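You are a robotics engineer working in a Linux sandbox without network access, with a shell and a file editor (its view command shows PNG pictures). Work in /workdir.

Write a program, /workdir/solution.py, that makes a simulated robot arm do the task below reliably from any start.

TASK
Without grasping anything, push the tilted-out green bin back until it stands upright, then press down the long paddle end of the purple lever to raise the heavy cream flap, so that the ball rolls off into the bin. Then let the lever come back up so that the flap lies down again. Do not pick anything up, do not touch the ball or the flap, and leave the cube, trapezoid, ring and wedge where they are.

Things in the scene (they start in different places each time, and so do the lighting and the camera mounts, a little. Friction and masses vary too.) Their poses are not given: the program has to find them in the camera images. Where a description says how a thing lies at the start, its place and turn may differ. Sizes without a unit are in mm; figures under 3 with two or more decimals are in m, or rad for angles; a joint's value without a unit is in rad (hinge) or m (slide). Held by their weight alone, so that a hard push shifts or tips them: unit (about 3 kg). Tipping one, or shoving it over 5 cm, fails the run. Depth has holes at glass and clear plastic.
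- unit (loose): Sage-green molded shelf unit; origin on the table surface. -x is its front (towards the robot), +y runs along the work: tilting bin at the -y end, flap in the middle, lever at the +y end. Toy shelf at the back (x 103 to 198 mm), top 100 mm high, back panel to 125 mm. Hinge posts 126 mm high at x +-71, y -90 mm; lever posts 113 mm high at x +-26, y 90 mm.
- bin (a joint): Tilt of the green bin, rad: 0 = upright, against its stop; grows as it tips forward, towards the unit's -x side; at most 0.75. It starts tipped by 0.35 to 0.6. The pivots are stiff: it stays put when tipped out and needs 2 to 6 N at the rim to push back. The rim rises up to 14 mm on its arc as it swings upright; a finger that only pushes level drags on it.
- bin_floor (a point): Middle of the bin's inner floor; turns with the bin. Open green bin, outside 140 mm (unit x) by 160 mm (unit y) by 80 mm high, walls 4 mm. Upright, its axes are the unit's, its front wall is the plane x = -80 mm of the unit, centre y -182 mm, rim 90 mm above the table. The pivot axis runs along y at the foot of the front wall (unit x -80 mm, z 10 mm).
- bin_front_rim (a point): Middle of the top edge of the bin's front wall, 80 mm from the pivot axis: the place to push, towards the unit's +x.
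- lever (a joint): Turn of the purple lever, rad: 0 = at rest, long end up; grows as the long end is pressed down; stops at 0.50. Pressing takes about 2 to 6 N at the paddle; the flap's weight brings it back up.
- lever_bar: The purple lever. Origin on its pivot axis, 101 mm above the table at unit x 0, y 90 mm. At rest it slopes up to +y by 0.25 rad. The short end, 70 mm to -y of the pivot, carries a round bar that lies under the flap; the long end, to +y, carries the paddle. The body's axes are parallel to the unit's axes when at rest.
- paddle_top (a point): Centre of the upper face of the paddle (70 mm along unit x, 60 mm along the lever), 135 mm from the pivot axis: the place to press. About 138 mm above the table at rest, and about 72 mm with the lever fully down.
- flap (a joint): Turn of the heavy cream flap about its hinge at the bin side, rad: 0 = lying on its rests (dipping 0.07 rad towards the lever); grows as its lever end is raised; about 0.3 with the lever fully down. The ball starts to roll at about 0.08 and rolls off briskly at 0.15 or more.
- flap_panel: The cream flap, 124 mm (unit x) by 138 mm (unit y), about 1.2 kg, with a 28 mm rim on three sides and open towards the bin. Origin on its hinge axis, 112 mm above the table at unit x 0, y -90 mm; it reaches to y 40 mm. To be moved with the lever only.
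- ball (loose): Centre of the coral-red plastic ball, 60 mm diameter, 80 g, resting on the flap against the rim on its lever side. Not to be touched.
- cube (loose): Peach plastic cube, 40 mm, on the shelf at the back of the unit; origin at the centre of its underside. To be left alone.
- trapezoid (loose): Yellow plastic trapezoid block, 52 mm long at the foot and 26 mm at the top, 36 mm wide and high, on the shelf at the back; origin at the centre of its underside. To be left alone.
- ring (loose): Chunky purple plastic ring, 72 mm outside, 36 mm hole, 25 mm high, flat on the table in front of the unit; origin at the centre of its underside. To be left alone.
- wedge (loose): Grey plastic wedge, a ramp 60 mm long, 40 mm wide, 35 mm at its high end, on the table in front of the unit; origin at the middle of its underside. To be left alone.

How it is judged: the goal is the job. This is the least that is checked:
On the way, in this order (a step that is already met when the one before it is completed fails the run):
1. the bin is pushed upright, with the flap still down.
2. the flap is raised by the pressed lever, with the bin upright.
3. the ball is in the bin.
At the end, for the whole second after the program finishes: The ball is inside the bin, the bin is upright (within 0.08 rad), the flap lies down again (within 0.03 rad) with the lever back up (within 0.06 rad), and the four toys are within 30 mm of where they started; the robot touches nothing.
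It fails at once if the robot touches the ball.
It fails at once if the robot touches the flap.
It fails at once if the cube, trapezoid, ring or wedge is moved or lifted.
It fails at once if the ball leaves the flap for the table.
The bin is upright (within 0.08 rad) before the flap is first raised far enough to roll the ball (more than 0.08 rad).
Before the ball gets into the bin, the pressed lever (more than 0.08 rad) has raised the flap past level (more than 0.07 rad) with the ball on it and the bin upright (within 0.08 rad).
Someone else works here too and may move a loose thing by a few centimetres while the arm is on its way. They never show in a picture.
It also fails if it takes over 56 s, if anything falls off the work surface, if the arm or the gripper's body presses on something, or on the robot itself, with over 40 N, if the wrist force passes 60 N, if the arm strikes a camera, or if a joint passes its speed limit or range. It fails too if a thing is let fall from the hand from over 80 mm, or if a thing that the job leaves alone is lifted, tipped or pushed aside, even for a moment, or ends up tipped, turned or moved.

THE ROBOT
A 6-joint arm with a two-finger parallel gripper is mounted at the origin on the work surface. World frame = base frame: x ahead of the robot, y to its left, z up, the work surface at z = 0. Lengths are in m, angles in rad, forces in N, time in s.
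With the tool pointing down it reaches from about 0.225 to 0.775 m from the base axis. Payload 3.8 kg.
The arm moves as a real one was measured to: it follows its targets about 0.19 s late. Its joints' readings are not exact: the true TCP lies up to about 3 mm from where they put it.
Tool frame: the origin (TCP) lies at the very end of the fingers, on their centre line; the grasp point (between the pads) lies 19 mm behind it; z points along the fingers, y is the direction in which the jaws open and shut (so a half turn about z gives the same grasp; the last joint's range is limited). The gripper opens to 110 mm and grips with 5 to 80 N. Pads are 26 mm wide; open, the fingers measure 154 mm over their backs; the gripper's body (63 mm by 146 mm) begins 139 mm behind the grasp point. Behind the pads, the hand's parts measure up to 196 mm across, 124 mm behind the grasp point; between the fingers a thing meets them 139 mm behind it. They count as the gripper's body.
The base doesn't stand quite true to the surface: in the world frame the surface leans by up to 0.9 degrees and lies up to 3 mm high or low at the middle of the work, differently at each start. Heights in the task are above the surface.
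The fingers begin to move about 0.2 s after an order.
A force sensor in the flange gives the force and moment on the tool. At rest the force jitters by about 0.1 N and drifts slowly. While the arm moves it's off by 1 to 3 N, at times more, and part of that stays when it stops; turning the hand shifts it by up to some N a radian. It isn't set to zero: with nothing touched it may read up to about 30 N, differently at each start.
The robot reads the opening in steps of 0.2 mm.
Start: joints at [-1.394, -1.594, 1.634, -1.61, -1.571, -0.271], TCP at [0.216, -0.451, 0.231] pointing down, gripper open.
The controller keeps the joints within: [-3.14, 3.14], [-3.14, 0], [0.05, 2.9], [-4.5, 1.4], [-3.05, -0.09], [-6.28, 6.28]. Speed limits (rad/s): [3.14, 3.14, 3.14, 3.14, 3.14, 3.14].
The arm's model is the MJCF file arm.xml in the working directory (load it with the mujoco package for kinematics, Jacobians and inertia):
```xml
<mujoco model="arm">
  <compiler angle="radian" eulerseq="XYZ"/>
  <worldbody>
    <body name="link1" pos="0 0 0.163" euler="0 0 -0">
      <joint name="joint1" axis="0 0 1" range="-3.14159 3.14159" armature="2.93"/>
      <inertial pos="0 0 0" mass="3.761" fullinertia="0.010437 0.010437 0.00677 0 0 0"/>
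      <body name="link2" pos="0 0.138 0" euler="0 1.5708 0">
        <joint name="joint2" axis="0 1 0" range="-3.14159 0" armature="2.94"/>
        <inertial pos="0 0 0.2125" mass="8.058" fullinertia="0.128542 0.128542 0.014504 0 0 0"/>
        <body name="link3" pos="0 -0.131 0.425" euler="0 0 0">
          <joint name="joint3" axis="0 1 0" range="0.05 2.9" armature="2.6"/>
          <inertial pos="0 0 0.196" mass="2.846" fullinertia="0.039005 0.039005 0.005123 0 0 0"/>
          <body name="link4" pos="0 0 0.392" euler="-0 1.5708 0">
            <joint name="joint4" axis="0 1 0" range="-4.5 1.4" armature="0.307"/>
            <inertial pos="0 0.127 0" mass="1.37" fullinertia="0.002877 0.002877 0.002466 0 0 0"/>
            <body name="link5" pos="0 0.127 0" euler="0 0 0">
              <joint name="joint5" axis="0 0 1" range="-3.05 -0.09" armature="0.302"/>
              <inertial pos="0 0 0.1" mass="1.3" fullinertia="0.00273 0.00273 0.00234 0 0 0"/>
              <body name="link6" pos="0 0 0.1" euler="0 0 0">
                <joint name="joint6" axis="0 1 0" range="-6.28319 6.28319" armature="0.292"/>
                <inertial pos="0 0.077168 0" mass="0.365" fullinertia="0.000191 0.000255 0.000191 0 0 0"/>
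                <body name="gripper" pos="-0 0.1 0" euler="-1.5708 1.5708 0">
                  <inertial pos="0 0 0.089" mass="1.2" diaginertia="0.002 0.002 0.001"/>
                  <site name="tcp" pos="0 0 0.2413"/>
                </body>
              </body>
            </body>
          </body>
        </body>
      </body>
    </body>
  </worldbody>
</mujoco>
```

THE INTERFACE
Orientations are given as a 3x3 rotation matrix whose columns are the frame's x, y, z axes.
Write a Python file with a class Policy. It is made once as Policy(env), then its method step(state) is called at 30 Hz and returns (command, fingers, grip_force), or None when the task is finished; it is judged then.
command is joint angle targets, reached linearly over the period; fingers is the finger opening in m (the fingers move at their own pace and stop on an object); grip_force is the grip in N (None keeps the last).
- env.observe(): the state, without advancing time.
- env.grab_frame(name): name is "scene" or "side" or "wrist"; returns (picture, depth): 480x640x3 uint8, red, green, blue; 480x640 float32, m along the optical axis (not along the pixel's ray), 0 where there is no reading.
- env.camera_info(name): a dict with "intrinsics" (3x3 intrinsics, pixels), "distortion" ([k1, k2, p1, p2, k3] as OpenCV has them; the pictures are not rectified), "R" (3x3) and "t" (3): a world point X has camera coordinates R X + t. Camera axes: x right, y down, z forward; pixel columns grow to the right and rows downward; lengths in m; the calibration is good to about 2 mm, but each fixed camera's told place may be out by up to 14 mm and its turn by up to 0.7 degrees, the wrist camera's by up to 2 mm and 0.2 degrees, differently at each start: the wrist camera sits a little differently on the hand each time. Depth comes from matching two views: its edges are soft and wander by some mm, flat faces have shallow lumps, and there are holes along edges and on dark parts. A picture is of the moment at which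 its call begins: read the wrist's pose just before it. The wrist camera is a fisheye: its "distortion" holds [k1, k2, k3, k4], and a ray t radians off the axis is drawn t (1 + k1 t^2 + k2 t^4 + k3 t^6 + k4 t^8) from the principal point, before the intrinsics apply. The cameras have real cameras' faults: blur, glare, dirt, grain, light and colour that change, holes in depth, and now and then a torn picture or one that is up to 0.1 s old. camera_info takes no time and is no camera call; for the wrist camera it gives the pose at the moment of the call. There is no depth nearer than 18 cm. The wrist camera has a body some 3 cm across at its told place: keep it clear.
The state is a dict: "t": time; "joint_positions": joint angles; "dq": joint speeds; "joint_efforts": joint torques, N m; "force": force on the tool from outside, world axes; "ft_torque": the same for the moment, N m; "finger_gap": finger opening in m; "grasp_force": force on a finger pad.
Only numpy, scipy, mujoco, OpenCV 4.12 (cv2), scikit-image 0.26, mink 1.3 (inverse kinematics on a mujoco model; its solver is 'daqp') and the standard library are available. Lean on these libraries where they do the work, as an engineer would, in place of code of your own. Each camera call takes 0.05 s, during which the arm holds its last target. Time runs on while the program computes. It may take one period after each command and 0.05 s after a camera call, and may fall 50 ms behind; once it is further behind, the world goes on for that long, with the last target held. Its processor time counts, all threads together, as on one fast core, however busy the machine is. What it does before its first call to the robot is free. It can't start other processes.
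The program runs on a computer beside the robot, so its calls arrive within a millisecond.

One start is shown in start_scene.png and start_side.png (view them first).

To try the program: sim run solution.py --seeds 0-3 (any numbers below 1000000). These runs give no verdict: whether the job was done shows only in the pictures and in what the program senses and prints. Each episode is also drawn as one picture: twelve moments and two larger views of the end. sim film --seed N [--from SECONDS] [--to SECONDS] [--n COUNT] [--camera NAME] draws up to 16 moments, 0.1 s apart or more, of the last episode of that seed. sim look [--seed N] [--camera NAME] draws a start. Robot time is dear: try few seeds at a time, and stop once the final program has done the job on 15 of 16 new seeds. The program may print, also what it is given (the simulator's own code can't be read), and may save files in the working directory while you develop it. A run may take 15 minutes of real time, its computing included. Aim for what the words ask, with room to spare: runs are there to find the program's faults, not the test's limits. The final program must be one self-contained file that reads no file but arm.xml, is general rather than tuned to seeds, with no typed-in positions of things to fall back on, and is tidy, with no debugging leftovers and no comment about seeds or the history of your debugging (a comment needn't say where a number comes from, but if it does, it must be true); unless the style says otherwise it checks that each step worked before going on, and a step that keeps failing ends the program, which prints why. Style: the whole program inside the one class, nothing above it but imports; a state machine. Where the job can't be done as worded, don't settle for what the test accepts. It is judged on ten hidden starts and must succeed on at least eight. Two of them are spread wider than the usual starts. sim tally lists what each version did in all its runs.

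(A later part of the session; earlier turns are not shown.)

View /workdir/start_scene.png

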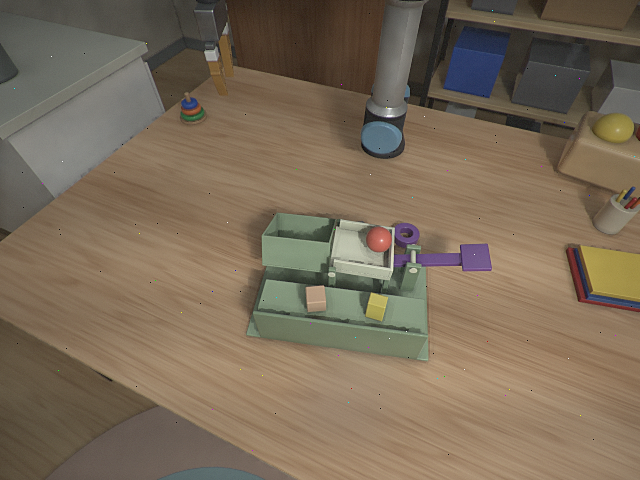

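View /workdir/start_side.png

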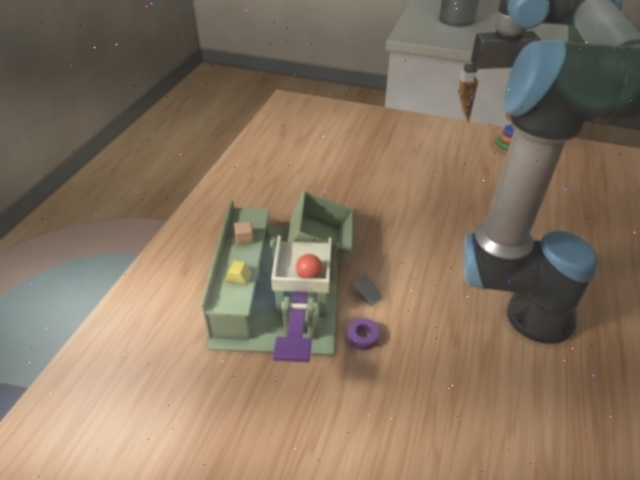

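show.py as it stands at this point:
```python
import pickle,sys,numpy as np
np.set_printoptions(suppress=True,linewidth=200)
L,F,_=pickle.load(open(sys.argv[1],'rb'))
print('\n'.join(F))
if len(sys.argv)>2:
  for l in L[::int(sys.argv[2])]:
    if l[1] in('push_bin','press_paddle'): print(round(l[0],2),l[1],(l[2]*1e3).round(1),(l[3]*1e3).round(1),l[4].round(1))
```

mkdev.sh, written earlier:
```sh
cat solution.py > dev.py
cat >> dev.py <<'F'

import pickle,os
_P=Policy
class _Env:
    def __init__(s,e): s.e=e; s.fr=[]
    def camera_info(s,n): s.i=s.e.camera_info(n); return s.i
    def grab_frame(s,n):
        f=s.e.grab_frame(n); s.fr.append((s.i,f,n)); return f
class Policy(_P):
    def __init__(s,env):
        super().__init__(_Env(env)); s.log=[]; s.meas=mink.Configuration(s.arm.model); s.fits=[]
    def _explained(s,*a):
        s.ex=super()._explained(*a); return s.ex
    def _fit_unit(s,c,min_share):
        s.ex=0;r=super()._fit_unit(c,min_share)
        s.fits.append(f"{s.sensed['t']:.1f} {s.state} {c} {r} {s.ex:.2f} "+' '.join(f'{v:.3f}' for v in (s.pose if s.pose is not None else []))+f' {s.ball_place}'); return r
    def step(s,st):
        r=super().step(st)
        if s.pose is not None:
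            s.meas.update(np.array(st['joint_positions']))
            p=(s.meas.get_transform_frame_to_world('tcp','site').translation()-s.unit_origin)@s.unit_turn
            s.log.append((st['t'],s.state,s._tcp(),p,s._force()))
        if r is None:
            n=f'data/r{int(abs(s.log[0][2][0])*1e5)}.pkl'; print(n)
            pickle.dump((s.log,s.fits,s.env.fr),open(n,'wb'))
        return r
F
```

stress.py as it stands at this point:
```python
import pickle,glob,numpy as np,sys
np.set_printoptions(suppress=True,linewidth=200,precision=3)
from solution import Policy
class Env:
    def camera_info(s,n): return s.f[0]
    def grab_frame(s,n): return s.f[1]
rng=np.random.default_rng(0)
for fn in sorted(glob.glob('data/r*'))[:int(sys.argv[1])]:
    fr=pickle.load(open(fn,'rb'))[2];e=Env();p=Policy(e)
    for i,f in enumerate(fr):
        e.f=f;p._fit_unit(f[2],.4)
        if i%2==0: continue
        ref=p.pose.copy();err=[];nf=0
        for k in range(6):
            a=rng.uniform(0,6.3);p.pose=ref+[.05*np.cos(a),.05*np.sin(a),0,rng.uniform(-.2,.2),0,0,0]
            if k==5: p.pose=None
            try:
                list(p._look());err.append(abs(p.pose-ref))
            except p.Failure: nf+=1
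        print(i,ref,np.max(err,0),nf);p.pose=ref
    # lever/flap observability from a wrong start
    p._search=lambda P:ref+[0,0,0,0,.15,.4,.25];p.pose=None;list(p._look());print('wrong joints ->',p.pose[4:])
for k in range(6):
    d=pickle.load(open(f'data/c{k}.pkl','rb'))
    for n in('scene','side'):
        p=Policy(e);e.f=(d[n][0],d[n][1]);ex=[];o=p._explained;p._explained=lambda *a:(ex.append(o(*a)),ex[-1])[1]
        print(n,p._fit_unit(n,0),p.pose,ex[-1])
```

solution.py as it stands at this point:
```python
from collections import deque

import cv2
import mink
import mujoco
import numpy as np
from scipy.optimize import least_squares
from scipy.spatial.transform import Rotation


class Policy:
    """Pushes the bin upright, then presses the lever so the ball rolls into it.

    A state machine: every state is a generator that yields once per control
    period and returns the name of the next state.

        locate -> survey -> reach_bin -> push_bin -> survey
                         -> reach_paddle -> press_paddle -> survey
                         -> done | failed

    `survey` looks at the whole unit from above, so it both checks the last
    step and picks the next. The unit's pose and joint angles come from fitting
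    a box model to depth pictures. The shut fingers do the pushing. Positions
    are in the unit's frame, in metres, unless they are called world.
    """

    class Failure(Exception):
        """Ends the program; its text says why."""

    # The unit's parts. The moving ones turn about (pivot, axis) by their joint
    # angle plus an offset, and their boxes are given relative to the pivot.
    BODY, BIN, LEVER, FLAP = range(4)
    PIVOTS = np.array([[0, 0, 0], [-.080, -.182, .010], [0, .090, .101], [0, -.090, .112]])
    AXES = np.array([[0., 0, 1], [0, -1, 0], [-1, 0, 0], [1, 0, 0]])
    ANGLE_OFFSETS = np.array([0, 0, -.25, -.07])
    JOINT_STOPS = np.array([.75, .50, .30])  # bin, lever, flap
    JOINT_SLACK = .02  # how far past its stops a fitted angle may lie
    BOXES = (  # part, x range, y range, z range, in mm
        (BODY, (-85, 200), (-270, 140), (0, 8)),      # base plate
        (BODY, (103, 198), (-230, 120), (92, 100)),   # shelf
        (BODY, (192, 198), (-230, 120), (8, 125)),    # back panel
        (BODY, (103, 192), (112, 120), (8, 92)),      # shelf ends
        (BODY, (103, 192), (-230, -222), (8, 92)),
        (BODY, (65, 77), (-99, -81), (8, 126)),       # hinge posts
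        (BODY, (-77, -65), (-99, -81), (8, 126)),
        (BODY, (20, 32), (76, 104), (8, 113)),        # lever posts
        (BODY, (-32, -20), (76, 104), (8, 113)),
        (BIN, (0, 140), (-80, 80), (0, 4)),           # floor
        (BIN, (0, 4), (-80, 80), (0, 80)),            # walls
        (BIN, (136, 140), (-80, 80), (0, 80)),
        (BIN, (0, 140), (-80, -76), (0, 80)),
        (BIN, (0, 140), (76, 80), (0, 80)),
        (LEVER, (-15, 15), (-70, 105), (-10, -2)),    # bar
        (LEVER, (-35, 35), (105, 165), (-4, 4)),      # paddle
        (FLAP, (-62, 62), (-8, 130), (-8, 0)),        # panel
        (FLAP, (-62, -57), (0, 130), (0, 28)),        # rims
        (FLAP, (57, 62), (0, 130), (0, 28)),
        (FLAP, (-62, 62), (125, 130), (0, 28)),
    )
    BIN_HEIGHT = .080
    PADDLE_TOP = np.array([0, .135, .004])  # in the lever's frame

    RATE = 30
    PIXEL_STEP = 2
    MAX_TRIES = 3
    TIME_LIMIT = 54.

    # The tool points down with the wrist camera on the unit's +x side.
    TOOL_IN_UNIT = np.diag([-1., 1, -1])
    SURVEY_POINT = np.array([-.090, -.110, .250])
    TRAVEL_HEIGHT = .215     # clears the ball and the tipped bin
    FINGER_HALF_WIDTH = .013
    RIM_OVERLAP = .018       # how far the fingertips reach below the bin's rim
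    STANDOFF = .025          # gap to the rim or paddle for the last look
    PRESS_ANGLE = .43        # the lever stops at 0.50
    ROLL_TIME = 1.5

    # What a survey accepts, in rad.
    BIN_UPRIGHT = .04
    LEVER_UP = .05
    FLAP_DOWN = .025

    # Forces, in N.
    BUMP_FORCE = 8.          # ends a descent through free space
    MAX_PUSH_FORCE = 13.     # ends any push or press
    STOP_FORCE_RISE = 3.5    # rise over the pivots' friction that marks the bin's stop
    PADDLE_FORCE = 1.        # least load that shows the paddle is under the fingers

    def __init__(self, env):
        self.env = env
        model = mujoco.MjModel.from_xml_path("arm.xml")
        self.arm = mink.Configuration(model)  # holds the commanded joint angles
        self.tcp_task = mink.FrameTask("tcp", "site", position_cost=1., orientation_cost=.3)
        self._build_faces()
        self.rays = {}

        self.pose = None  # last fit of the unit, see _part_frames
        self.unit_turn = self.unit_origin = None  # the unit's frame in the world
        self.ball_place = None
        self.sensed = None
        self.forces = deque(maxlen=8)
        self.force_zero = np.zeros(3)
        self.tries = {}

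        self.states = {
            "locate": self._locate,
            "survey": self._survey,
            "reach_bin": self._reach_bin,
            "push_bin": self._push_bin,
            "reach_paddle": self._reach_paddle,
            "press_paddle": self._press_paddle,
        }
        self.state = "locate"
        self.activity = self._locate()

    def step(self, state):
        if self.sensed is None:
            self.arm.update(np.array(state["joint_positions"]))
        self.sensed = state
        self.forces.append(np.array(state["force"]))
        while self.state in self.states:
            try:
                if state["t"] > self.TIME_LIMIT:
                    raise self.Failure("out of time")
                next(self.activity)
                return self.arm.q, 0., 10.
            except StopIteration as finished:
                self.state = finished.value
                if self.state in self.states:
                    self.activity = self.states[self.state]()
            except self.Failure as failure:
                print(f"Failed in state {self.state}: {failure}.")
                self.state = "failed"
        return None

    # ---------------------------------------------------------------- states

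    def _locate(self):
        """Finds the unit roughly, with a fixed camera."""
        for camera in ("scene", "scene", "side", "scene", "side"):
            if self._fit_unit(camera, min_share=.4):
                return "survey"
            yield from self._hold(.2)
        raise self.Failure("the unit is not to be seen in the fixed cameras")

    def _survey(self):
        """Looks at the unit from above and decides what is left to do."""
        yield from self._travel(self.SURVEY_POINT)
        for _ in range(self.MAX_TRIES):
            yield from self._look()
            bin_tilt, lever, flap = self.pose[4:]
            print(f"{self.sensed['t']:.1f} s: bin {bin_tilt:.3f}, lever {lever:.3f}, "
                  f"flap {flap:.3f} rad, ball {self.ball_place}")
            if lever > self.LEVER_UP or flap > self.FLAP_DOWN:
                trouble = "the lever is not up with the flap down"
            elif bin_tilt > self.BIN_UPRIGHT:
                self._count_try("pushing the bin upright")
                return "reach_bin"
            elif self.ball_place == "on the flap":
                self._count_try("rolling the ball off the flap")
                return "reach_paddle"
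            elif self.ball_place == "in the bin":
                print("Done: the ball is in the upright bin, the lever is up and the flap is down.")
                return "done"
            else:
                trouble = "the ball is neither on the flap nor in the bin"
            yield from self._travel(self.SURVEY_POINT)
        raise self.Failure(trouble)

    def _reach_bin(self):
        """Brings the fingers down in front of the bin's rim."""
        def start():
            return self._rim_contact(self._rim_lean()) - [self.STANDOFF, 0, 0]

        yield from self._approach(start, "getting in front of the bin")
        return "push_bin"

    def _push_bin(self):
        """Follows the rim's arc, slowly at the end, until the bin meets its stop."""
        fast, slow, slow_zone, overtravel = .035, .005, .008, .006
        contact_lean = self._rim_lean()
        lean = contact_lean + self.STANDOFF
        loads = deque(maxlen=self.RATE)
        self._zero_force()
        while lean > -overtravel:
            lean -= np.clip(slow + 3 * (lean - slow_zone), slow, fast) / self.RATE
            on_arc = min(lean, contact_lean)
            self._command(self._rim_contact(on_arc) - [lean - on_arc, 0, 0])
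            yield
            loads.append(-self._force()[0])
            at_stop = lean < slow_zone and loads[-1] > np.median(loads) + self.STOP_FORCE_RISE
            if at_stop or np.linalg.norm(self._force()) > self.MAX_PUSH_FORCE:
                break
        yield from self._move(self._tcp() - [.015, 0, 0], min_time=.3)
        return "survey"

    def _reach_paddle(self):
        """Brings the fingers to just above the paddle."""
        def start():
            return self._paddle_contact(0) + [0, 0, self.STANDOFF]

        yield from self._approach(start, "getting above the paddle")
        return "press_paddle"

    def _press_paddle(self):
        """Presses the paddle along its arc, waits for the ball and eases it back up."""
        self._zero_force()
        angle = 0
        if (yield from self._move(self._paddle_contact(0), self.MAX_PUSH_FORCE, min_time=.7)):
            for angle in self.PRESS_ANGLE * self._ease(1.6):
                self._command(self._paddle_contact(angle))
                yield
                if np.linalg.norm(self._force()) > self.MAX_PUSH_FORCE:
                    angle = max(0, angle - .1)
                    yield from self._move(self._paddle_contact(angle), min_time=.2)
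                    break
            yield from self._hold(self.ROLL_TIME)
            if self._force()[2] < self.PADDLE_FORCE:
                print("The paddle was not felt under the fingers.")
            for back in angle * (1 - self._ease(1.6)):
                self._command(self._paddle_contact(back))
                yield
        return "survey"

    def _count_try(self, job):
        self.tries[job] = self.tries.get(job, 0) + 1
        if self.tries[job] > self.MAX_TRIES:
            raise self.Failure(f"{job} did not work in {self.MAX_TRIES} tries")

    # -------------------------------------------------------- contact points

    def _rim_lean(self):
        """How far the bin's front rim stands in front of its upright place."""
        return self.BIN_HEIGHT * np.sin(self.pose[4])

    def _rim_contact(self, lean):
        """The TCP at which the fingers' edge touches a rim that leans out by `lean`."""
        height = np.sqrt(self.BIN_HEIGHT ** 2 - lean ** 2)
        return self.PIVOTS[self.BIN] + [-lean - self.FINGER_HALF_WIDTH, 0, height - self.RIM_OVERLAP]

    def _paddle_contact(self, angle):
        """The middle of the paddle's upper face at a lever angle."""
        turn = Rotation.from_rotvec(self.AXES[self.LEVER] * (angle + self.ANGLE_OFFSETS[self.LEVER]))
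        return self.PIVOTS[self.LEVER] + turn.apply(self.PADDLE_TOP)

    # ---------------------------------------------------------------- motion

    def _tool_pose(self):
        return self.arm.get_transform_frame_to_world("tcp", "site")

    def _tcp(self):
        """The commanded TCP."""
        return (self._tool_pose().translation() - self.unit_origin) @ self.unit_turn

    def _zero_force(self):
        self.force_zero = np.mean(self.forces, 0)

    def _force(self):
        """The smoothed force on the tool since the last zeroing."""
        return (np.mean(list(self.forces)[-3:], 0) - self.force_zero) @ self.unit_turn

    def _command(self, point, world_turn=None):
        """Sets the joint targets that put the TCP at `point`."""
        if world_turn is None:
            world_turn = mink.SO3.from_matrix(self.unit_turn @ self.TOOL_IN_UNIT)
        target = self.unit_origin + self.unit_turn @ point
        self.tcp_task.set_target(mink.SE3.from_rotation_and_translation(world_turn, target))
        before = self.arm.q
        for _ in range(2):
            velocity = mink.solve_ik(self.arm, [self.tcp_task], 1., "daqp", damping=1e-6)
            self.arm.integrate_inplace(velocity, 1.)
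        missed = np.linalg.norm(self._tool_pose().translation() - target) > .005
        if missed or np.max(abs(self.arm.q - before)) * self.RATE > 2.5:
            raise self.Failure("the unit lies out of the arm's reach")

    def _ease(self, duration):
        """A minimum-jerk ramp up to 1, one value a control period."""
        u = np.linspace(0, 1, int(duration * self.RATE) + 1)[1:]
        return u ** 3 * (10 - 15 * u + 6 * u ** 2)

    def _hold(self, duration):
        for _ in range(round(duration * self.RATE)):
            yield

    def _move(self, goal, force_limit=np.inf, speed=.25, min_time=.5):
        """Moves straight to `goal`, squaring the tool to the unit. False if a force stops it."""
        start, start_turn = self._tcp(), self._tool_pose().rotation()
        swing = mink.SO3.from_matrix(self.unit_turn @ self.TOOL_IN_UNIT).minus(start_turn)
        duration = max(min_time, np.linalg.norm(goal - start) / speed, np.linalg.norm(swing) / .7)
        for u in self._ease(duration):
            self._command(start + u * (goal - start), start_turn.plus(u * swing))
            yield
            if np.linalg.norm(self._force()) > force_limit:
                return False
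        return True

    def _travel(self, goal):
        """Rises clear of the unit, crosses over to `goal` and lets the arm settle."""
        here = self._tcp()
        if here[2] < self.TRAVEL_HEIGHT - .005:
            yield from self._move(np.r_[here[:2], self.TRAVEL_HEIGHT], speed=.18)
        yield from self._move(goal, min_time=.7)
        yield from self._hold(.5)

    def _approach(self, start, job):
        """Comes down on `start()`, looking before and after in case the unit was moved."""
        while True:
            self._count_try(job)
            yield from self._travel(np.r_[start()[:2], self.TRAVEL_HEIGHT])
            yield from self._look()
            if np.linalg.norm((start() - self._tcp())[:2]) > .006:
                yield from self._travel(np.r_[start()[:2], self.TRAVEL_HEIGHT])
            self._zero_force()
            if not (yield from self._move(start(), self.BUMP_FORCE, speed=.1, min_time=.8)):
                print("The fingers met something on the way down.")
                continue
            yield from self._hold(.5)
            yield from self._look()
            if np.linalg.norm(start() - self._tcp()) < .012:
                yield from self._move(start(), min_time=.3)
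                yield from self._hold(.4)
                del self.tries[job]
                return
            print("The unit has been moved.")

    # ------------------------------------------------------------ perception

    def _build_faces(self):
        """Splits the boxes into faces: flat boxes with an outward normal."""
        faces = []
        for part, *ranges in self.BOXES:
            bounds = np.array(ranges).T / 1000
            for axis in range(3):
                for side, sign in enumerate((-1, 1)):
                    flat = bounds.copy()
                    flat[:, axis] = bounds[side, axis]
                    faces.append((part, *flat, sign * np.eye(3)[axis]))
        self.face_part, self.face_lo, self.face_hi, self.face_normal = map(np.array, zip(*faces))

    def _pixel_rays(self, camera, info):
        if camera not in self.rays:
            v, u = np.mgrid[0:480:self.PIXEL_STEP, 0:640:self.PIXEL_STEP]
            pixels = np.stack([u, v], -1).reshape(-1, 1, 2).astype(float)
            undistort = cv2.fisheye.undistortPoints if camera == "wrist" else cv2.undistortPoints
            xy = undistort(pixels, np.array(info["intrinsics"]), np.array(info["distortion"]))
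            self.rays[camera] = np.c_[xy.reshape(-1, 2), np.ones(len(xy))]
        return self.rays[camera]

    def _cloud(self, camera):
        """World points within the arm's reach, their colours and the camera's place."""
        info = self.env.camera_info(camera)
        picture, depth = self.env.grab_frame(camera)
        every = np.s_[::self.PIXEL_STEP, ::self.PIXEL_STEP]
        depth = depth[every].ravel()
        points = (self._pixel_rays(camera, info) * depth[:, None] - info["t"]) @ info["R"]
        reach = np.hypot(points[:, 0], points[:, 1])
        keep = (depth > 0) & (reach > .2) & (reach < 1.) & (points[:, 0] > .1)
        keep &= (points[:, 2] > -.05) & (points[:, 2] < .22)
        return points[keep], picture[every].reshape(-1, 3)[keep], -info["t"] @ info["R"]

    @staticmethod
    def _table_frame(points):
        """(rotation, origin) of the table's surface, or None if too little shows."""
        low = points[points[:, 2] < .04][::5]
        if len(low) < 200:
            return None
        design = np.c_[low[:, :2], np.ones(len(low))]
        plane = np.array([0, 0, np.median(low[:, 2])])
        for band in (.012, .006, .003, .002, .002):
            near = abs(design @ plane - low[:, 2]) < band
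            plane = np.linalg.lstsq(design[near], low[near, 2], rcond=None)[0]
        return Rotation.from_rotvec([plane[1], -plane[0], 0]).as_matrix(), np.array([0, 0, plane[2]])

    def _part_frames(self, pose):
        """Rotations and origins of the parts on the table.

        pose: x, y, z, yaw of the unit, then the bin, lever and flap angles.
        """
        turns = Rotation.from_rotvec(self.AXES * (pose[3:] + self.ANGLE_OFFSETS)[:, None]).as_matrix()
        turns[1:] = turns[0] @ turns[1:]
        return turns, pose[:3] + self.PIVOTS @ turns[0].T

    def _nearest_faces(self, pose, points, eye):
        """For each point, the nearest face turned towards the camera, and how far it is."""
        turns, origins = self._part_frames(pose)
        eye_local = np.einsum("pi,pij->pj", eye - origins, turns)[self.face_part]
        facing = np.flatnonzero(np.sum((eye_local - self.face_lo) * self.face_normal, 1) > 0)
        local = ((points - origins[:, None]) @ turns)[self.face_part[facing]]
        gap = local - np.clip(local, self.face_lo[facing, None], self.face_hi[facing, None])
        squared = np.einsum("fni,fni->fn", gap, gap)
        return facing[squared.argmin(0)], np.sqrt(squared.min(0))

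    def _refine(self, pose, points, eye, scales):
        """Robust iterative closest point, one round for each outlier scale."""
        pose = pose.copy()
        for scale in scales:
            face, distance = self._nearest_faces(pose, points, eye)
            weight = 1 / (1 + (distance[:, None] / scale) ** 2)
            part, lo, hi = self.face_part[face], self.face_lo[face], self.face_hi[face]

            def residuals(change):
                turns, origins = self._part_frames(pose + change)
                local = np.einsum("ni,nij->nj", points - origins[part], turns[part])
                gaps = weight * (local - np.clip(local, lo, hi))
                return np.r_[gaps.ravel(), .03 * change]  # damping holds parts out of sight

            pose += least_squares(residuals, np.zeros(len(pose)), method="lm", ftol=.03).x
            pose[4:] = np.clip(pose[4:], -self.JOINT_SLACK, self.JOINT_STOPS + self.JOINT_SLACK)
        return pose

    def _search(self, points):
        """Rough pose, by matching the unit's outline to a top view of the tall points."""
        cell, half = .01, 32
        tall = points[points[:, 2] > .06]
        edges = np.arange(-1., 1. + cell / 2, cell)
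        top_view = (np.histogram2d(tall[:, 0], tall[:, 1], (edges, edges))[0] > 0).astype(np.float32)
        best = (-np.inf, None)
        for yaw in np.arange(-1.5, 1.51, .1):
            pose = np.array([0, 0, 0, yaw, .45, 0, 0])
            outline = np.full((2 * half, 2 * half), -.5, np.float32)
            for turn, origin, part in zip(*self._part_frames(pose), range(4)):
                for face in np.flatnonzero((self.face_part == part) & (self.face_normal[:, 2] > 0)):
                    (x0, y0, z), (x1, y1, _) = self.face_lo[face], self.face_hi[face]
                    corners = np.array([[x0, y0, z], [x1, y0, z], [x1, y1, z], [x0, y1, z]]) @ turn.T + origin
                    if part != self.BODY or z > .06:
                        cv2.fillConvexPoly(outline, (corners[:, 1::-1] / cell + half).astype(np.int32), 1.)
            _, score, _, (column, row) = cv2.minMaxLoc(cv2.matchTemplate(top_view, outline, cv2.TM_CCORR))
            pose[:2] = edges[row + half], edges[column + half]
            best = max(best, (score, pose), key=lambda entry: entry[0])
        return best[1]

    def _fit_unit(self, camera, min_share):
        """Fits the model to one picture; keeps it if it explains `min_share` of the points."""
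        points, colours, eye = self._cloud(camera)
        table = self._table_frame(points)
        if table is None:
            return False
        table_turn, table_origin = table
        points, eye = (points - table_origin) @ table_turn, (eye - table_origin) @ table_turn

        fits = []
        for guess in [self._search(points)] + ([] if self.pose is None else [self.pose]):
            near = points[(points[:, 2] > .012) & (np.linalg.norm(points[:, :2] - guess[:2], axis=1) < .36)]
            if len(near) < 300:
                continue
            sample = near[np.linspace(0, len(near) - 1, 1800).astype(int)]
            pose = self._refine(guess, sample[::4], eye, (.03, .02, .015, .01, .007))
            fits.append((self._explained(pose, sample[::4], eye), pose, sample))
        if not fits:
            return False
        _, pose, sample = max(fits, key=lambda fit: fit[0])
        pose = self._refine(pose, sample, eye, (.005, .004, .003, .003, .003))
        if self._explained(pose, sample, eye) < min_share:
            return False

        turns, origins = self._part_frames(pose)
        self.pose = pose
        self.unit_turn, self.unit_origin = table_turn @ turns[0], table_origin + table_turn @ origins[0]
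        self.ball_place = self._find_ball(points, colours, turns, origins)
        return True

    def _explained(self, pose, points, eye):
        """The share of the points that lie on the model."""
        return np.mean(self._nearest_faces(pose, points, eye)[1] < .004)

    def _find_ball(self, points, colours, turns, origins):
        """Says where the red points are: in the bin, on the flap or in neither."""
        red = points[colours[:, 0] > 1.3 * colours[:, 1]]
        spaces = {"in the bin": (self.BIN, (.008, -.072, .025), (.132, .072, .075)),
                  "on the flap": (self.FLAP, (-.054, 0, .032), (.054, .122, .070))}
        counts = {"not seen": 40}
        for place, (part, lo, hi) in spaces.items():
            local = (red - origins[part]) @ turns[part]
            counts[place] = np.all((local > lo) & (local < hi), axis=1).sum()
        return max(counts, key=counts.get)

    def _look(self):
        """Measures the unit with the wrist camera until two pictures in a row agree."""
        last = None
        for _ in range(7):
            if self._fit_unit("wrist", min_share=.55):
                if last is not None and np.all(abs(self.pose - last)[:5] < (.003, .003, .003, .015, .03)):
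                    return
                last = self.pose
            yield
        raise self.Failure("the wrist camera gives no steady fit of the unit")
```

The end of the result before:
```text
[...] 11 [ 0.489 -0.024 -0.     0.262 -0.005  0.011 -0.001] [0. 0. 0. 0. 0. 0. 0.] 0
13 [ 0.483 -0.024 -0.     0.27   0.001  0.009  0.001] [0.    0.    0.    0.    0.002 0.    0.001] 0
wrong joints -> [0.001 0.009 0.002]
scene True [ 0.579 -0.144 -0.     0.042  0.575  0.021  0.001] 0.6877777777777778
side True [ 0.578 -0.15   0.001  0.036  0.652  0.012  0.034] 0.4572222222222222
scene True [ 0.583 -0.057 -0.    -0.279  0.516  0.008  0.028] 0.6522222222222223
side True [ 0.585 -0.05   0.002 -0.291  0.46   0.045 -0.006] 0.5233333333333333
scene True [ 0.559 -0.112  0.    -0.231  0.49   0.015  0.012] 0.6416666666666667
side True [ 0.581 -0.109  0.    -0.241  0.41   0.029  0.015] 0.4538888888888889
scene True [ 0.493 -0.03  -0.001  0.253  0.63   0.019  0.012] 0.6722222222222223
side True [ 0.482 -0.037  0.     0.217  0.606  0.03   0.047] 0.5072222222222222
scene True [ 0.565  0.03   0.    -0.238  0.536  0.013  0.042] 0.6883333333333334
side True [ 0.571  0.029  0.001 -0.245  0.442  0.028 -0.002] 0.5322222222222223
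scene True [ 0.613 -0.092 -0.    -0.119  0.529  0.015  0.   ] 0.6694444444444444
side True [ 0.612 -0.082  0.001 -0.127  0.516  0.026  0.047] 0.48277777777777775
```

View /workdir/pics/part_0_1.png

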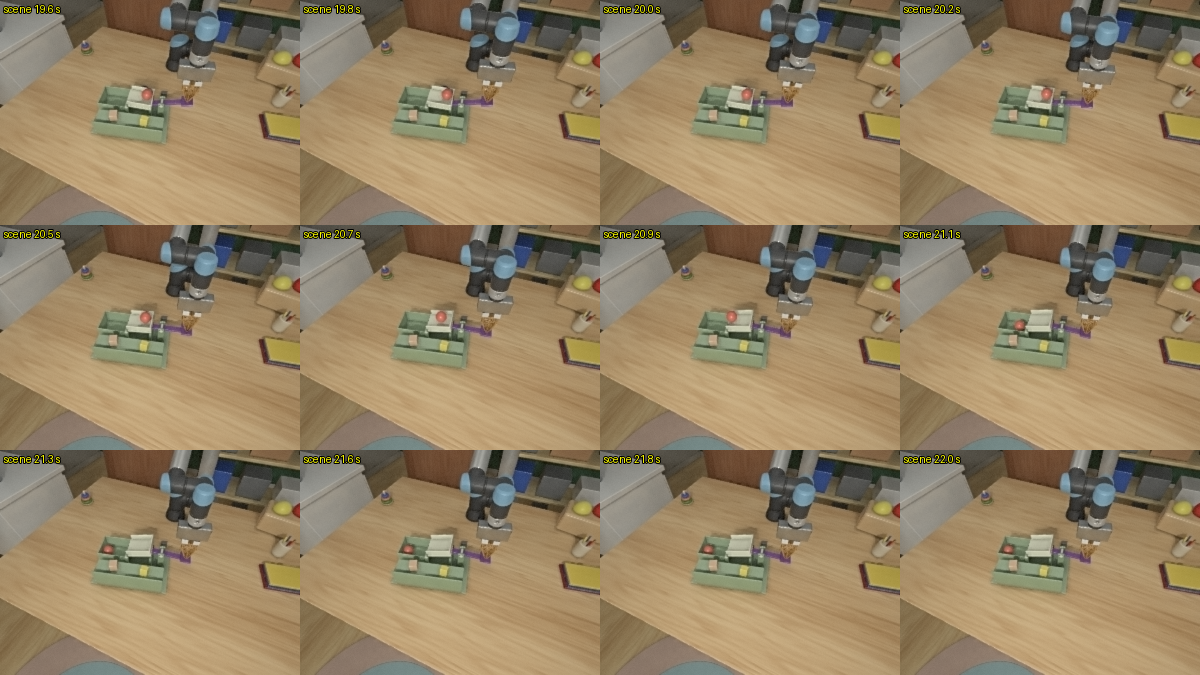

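```bash
cd /workdir; python - <<'E'
s=open('solution.py').read()
def rep(a,b):
    global s
    assert s.count(a)==1,a
    s=s.replace(a,b)
rep('''        for guess in [self._search(points)] + ([] if self.pose is None else [self.pose]):
            near''','''        for guess in [self._search(points)] + ([] if self.pose is None else [self.pose]):
            near''')
rep('''            pose = self._refine(guess, sample[::4], eye, (.03, .02, .015, .01, .007))
            fits.append((self._explained(pose, sample[::4], eye), pose, sample))
''','''            for bin_tilt in (0, .45):
                pose = np.r_[guess[:4], bin_tilt, 0, 0]
                pose = self._refine(pose, sample[::4], eye, (.03, .02, .015, .01, .007))
                fits.append((self._explained(pose, sample[::4], eye), pose, sample))
''')
rep('''        """Measures the unit with the wrist camera until two pictures in a row agree."""
        last = None
        for _ in range(7):''','''        """Measures the unit with the wrist camera. True once two fits in a row agree."""
        last = None
        for _ in range(5):''')
rep('''                    return
                last = self.pose
            yield
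        raise self.Failure("the wrist camera gives no steady fit of the unit")
''','''                    return True
                last = self.pose
            yield
        print("The wrist camera gives no steady fit of the unit.")
        return False
''')
rep('''        yield from self._travel(self.SURVEY_POINT)
        for _ in range(self.MAX_TRIES):
            yield from self._look()
''','''        for _ in range(self.MAX_TRIES):
            yield from self._travel(self.SURVEY_POINT)
            if not (yield from self._look()):
                trouble = "the unit cannot be measured from above"
                continue
''')
rep('''nor in the bin"
            yield from self._travel(self.SURVEY_POINT)
''','''nor in the bin"
''')
a=s.index("    def _approach");b=s.index("    # ------------------------------------------------------------ perception")
s=s[:a]+'''    def _approach(self, start, job):
        """Comes down on `start()`, starting again from above if the way down fails."""
        while True:
            self._count_try(job)
            yield from self._travel(np.r_[start()[:2], self.TRAVEL_HEIGHT])
            if (yield from self._descend(start)):
                del self.tries[job]
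                return

    def _descend(self, start):
        """Goes down in stages, looking at each in case someone has moved the unit."""
        for height, speed in ((self.HOVER, .1), (0, .05), (0, .05)):
            if not (yield from self._look()):
                return False
            here = self._tcp()
            if np.linalg.norm((start() - here)[:2]) > .012:
                print("The unit has been moved.")
                return False
            goal = start() + [0, 0, height]
            if height and goal[2] > here[2]:
                continue
            self._zero_force()
            if not (yield from self._move(goal, self.BUMP_FORCE, speed, min_time=.3)):
                print("The fingers met something on the way down.")
                return False
            yield from self._hold(.5)
        return True

'''+s[b:]
rep("    PRESS_ANGLE = .43 ","    HOVER = .060             # height above that place of the look before it\n    PRESS_ANGLE = .43 ")
open('solution.py','w').write(s)
E
python - <<'E'
s=open('/workdir/solution.py').read()
old=s[s.index("        for height, speed in ((self.HOVER"):s.index("            self._zero_force()\n            if not (yield from self._move(goal")]
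new='''        stages = [(0, .05), (0, .05)]  # the second corrects for the last look
        if start()[2] + self.HOVER < self.TRAVEL_HEIGHT:
            stages.insert(0, (self.HOVER, .1))
        for height, speed in stages:
            if not (yield from self._look()):
                return False
            if np.linalg.norm((start() - self._tcp())[:2]) > .012:
                print("The unit has been moved.")
                return False
            goal = start() + [0, 0, height]
'''
open('/workdir/solution.py','w').write(s.replace(old,new))
E
python - <<'E'
s=open('/workdir/stress.py').read()
s=s.replace("""            try:
                list(p._look());err.append(abs(p.pose-ref))
            except p.Failure: nf+=1""","""            if len(list(p._look()))<5: err.append(abs(p.pose-ref))
            else: nf+=1""").replace("np.max(err,0)","np.max(err,0) if err else None")
s=s[:s.index("    # lever/flap")]
open('/workdir/stress.py','w').write(s)
E
OMP_NUM_THREADS=1 OPENBLAS_NUM_THREADS=1 python stress.py 2 | grep -v steady; rm data/r*; sh mkdev.sh; sim run dev.py --seeds 10-17 --film; for f in data/r*; do echo $f; python show.py $f | awk 'NR==1||NR%2==1||/False/'; done
```

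```text
1 [ 0.591 -0.051 -0.    -0.256  0.508  0.008  0.002] [0.    0.    0.    0.002 0.001 0.001 0.001] 0
3 [ 0.589 -0.05  -0.    -0.254  0.5    0.013 -0.   ] [0. 0. 0. 0. 0. 0. 0.] 0
5 [ 0.588 -0.05  -0.    -0.248  0.503  0.055 -0.02 ] [0.    0.    0.    0.    0.    0.001 0.   ] 3
7 [ 0.592 -0.052 -0.    -0.258 -0.001  0.012  0.001] [0. 0. 0. 0. 0. 0. 0.] 0
9 [ 0.596 -0.055  0.    -0.263 -0.001  0.01   0.003] [0.    0.    0.    0.    0.001 0.001 0.004] 0
11 [ 0.596 -0.055 -0.    -0.266 -0.002  0.011 -0.003] [0. 0. 0. 0. 0. 0. 0.] 0
13 [ 0.591 -0.052 -0.    -0.254  0.003  0.012  0.001] [0.    0.    0.    0.001 0.001 0.    0.001] 0
1 [ 0.483 -0.024 -0.     0.269  0.599  0.011  0.002] [0. 0. 0. 0. 0. 0. 0.] 0
3 [ 0.481 -0.023  0.     0.268  0.589  0.011 -0.   ] [0. 0. 0. 0. 0. 0. 0.] 0
5 [ 0.48  -0.023 -0.     0.271  0.589  0.135 -0.02 ] [0.    0.    0.    0.    0.    0.001 0.   ] 4
7 [ 0.483 -0.023 -0.     0.271 -0.     0.008  0.002] [0. 0. 0. 0. 0. 0. 0.] 0
9 [ 0.489 -0.023 -0.     0.264 -0.     0.01   0.002] [0. 0. 0. 0. 0. 0. 0.] 0
11 [ 0.489 -0.024 -0.     0.262 -0.005  0.011 -0.001] [0. 0. 0. 0. 0. 0. 0.] 0
13 [ 0.483 -0.024 -0.     0.271  0.002  0.009  0.002] [0. 0. 0. 0. 0. 0. 0.] 0
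seed 10: ran (28.56 s, 1.04 s of it while the program computed)
  peaks (forces smoothed over 0.04 s; joint_speed as a share of its limit): {'wrist_N': 5.73, 'joint_speed': 0.31}
  printed:
    2.3 s: bin 0.483, lever 0.005, flap -0.000 rad, ball on the flap
    14.4 s: bin 0.007, lever 0.004, flap 0.000 rad, ball on the flap
    27.1 s: bin 0.005, lever 0.010, flap -0.001 rad, ball in the bin
    Done: the ball is in the upright bin, the lever is up and the flap is down.
    data/r28667.pkl
seed 11: ran (28.84 s, 0.96 s of it while the program computed)
  peaks (forces smoothed over 0.04 s; joint_speed as a share of its limit): {'wrist_N': 5.94, 'joint_speed': 0.35}
  printed:
    2.7 s: bin 0.443, lever 0.009, flap 0.005 rad, ball on the flap
    14.6 s: bin -0.000, lever 0.011, flap 0.002 rad, ball on the flap
    27.4 s: bin 0.000, lever 0.011, flap -0.000 rad, ball in the bin
    Done: the ball is in the upright bin, the lever is up and the flap is down.
    data/r21131.pkl
seed 12: ran (28.32 s, 1.14 s of it while the program computed)
  peaks (forces smoothed over 0.04 s; joint_speed as a share of its limit): {'wrist_N': 7.77, 'joint_speed': 0.34}
  printed:
    2.7 s: bin 0.370, lever 0.010, flap 0.003 rad, ball on the flap
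    14.2 s: bin 0.003, lever 0.010, flap -0.001 rad, ball on the flap
    26.8 s: bin 0.003, lever 0.011, flap -0.002 rad, ball in the bin
    Done: the ball is in the upright bin, the lever is up and the flap is down.
    data/r28964.pkl
seed 13: ran (29.07 s, 1.02 s of it while the program computed)
  peaks (forces smoothed over 0.04 s; joint_speed as a share of its limit): {'wrist_N': 5.64, 'joint_speed': 0.37}
  printed:
    3.0 s: bin 0.545, lever 0.007, flap 0.003 rad, ball on the flap
    14.9 s: bin 0.002, lever 0.009, flap 0.003 rad, ball on the flap
    27.6 s: bin 0.003, lever 0.008, flap 0.001 rad, ball in the bin
    Done: the ball is in the upright bin, the lever is up and the flap is down.
    data/r27493.pkl
seed 14: ran (29.07 s, 1.05 s of it while the program computed)
  peaks (forces smoothed over 0.04 s; joint_speed as a share of its limit): {'wrist_N': 4.9, 'joint_speed': 0.31}
  printed:
    2.8 s: bin 0.523, lever 0.009, flap 0.004 rad, ball on the flap
    14.9 s: bin 0.004, lever 0.008, flap 0.003 rad, ball on the flap
    27.6 s: bin 0.004, lever 0.011, flap 0.000 rad, ball in the bin
    Done: the ball is in the upright bin, the lever is up and the flap is down.
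    data/r53581.pkl
seed 15: ran (28.5 s, 1.12 s of it while the program computed)
  peaks (forces smoothed over 0.04 s; joint_speed as a share of its limit): {'wrist_N': 6.47, 'joint_speed': 0.32}
  printed:
    2.5 s: bin 0.551, lever 0.010, flap 0.003 rad, ball on the flap
    14.4 s: bin -0.002, lever 0.009, flap 0.004 rad, ball on the flap
    27.1 s: bin -0.003, lever 0.008, flap 0.002 rad, ball in the bin
    Done: the ball is in the upright bin, the lever is up and the flap is down.
    data/r22420.pkl
seed 16: ran (28.13 s, 0.92 s of it while the program computed)
  peaks (forces smoothed over 0.04 s; joint_speed as a share of its limit): {'wrist_N': 7.16, 'joint_speed': 0.3}
  printed:
    2.3 s: bin 0.385, lever 0.010, flap 0.002 rad, ball on the flap
    14.0 s: bin 0.004, lever 0.008, flap 0.002 rad, ball on the flap
    26.7 s: bin 0.003, lever 0.007, flap 0.000 rad, ball in the bin
    Done: the ball is in the upright bin, the lever is up and the flap is down.
    data/r36719.pkl
seed 17: ran (28.31 s, 1.19 s of it while the program computed)
  peaks (forces smoothed over 0.04 s; joint_speed as a share of its limit): {'wrist_N': 6.32, 'joint_speed': 0.33}
  printed:
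    2.3 s: bin 0.590, lever 0.011, flap 0.003 rad, ball on the flap
    14.2 s: bin -0.002, lever 0.010, flap 0.003 rad, ball on the flap
    26.9 s: bin -0.003, lever 0.011, flap 0.001 rad, ball in the bin
    Done: the ball is in the upright bin, the lever is up and the flap is down.
    data/r25564.pkl
seed 10 drawn, picture: /workdir/pics/film_19_10.png
seed 11 drawn, picture: /workdir/pics/film_19_11.png
seed 12 drawn, picture: /workdir/pics/film_19_12.png
seed 13 drawn, picture: /workdir/pics/film_19_13.png
seed 14 drawn, picture: /workdir/pics/film_19_14.png
seed 15 drawn, picture: /workdir/pics/film_19_15.png
seed 16 drawn, picture: /workdir/pics/film_19_16.png
seed 17 drawn, picture: /workdir/pics/film_19_17.png
8 run
data/r21131.pkl
0.0 locate scene True 0.69 0.577 0.077 -0.000 -0.262 0.459 0.009 -0.001 on the flap
2.7 survey wrist True 0.79 0.581 0.089 -0.000 -0.248 0.443 0.009 0.005 on the flap
4.2 reach_bin wrist True 0.80 0.580 0.091 -0.000 -0.249 0.438 0.009 0.002 on the flap
5.7 reach_bin wrist True 0.83 0.579 0.091 -0.000 -0.246 0.436 0.013 0.001 on the flap
7.6 reach_bin wrist True 0.87 0.579 0.092 0.000 -0.245 0.436 0.078 -0.003 not seen
14.6 survey wrist True 0.79 0.582 0.089 0.000 -0.247 -0.000 0.011 0.002 on the flap
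16.7 reach_paddle wrist True 0.73 0.587 0.086 0.000 -0.257 -0.003 0.011 -0.000 on the flap
18.6 reach_paddle wrist True 0.72 0.586 0.086 -0.000 -0.257 -0.001 0.010 -0.002 on the flap
27.4 survey wrist True 0.81 0.582 0.089 -0.000 -0.247 0.000 0.011 -0.000 in the bin
data/r22420.pkl
0.0 locate scene True 0.69 0.566 -0.023 0.000 -0.268 0.571 0.014 0.006 on the flap
2.5 survey wrist True 0.79 0.572 -0.018 0.000 -0.241 0.551 0.010 0.003 on the flap
3.9 reach_bin wrist True 0.79 0.571 -0.016 0.000 -0.239 0.539 0.011 0.003 on the flap
5.6 reach_bin wrist True 0.84 0.570 -0.016 0.000 -0.237 0.540 0.009 0.005 not seen
7.5 reach_bin wrist True 0.85 0.570 -0.017 -0.000 -0.238 0.540 0.000 -0.020 not seen
14.4 survey wrist True 0.78 0.573 -0.018 0.000 -0.242 -0.002 0.009 0.004 on the flap
16.5 reach_paddle wrist True 0.73 0.577 -0.021 0.000 -0.248 -0.005 0.010 0.000 on the flap
18.3 reach_paddle wrist True 0.72 0.576 -0.022 0.000 -0.250 -0.004 0.012 -0.001 on the flap
27.1 survey wrist True 0.81 0.573 -0.019 0.000 -0.241 -0.003 0.008 0.002 in the bin
data/r25564.pkl
0.0 locate scene True 0.60 0.499 -0.077 0.000 -0.067 0.625 0.013 0.022 on the flap
2.3 survey wrist True 0.81 0.492 -0.074 0.000 -0.062 0.590 0.011 0.003 on the flap
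3.8 reach_bin wrist True 0.79 0.491 -0.072 0.000 -0.061 0.578 0.010 0.002 on the flap
5.5 reach_bin wrist True 0.85 0.490 -0.071 0.000 -0.057 0.578 0.015 0.004 not seen
7.5 reach_bin wrist True 0.86 0.489 -0.071 -0.000 -0.056 0.580 0.000 -0.020 not seen
14.2 survey wrist True 0.80 0.493 -0.073 0.000 -0.062 -0.002 0.010 0.003 on the flap
16.3 reach_paddle wrist True 0.73 0.497 -0.076 0.000 -0.063 -0.003 0.011 0.002 on the flap
18.1 reach_paddle wrist True 0.72 0.496 -0.076 0.000 -0.069 -0.007 0.012 -0.001 on the flap
26.9 survey wrist True 0.81 0.492 -0.074 0.000 -0.061 -0.003 0.011 0.001 in the bin
data/r27493.pkl
0.0 locate scene True 0.70 0.582 0.155 0.000 -0.146 0.563 0.014 -0.002 on the flap
3.0 survey wrist True 0.78 0.586 0.156 -0.000 -0.116 0.545 0.007 0.003 on the flap
4.4 reach_bin wrist True 0.79 0.585 0.157 0.000 -0.119 0.532 0.011 -0.001 on the flap
6.1 reach_bin wrist True 0.84 0.584 0.158 -0.000 -0.114 0.533 0.011 -0.001 on the flap
8.1 reach_bin wrist True 0.87 0.584 0.158 -0.000 -0.116 0.532 0.000 -0.020 not seen
14.9 survey wrist True 0.78 0.586 0.156 -0.000 -0.113 0.002 0.009 0.003 on the flap
17.0 reach_paddle wrist True 0.74 0.592 0.154 -0.000 -0.121 0.004 0.009 -0.003 on the flap
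18.9 reach_paddle wrist True 0.72 0.591 0.154 -0.000 -0.123 0.002 0.009 -0.001 on the flap
27.6 survey wrist True 0.81 0.587 0.156 -0.000 -0.116 0.003 0.008 0.001 in the bin
data/r28667.pkl
0.0 locate scene True 0.65 0.596 -0.064 0.000 -0.223 0.454 0.020 0.024 on the flap
2.3 survey wrist True 0.79 0.594 -0.070 -0.001 -0.178 0.483 0.005 -0.000 on the flap
3.8 reach_bin wrist True 0.79 0.592 -0.069 -0.001 -0.178 0.479 0.004 -0.003 on the flap
5.4 reach_bin wrist True 0.84 0.591 -0.069 -0.000 -0.175 0.480 0.010 -0.006 on the flap
7.4 reach_bin wrist True 0.87 0.592 -0.069 -0.000 -0.176 0.479 0.000 -0.020 not seen
14.4 survey wrist True 0.79 0.594 -0.070 -0.001 -0.176 0.007 0.004 0.000 on the flap
16.4 reach_paddle wrist True 0.71 0.600 -0.071 -0.001 -0.180 0.007 0.007 -0.002 on the flap
18.2 reach_paddle wrist True 0.68 0.600 -0.072 -0.001 -0.179 0.007 0.008 -0.001 on the flap
27.1 survey wrist True 0.80 0.594 -0.071 -0.001 -0.180 0.005 0.010 -0.001 in the bin
data/r28964.pkl
0.0 locate scene True 0.70 0.610 0.027 0.000 -0.193 0.394 0.017 -0.003 on the flap
2.7 survey wrist True 0.79 0.609 0.034 -0.000 -0.164 0.370 0.010 0.003 on the flap
4.2 reach_bin wrist True 0.79 0.608 0.036 -0.000 -0.166 0.365 0.010 0.001 on the flap
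5.8 reach_bin wrist True 0.83 0.607 0.036 -0.000 -0.161 0.363 0.010 -0.003 on the flap
7.9 reach_bin wrist True 0.86 0.607 0.036 -0.000 -0.161 0.363 0.221 -0.020 not seen
14.2 survey wrist True 0.79 0.610 0.035 -0.000 -0.164 0.003 0.010 -0.001 on the flap
16.3 reach_paddle wrist True 0.74 0.615 0.033 -0.000 -0.170 0.004 0.010 -0.000 on the flap
18.0 reach_paddle wrist True 0.70 0.614 0.032 -0.000 -0.170 0.004 0.009 0.001 on the flap
26.8 survey wrist True 0.81 0.610 0.035 -0.000 -0.162 0.003 0.011 -0.002 in the bin
data/r36719.pkl
0.0 locate scene True 0.67 0.620 -0.084 0.000 -0.095 0.397 0.016 0.005 on the flap
2.3 survey wrist True 0.79 0.613 -0.090 -0.000 -0.068 0.385 0.010 0.002 on the flap
3.7 reach_bin wrist True 0.80 0.611 -0.089 -0.000 -0.068 0.385 0.009 0.003 on the flap
5.3 reach_bin wrist True 0.85 0.611 -0.089 -0.000 -0.066 0.381 0.007 -0.002 on the flap
7.2 reach_bin wrist True 0.88 0.611 -0.089 -0.000 -0.068 0.383 0.001 -0.020 not seen
14.0 survey wrist True 0.80 0.613 -0.090 -0.000 -0.069 0.004 0.008 0.002 on the flap
16.2 reach_paddle wrist True 0.74 0.619 -0.091 -0.000 -0.072 0.001 0.009 -0.002 on the flap
17.9 reach_paddle wrist True 0.72 0.619 -0.091 -0.000 -0.071 0.002 0.009 -0.000 on the flap
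26.7 survey wrist True 0.81 0.613 -0.090 -0.000 -0.068 0.003 0.007 0.000 in the bin
data/r53581.pkl
0.0 locate scene True 0.71 0.662 0.052 -0.000 0.203 0.555 0.007 0.029 on the flap
2.8 survey wrist True 0.80 0.662 0.047 -0.000 0.217 0.523 0.009 0.004 on the flap
4.3 reach_bin wrist True 0.79 0.660 0.047 -0.000 0.219 0.516 0.009 0.002 on the flap
5.9 reach_bin wrist True 0.84 0.659 0.047 -0.000 0.220 0.517 0.007 0.001 not seen
7.9 reach_bin wrist True 0.86 0.659 0.047 -0.000 0.221 0.517 0.000 -0.020 not seen
14.9 survey wrist True 0.79 0.662 0.047 -0.000 0.220 0.004 0.008 0.003 on the flap
17.0 reach_paddle wrist True 0.72 0.667 0.048 -0.000 0.214 0.002 0.009 0.000 on the flap
18.9 reach_paddle wrist True 0.71 0.668 0.047 -0.000 0.207 -0.004 0.010 0.000 on the flap
27.6 survey wrist True 0.81 0.662 0.046 -0.000 0.221 0.004 0.011 0.000 in the bin
```

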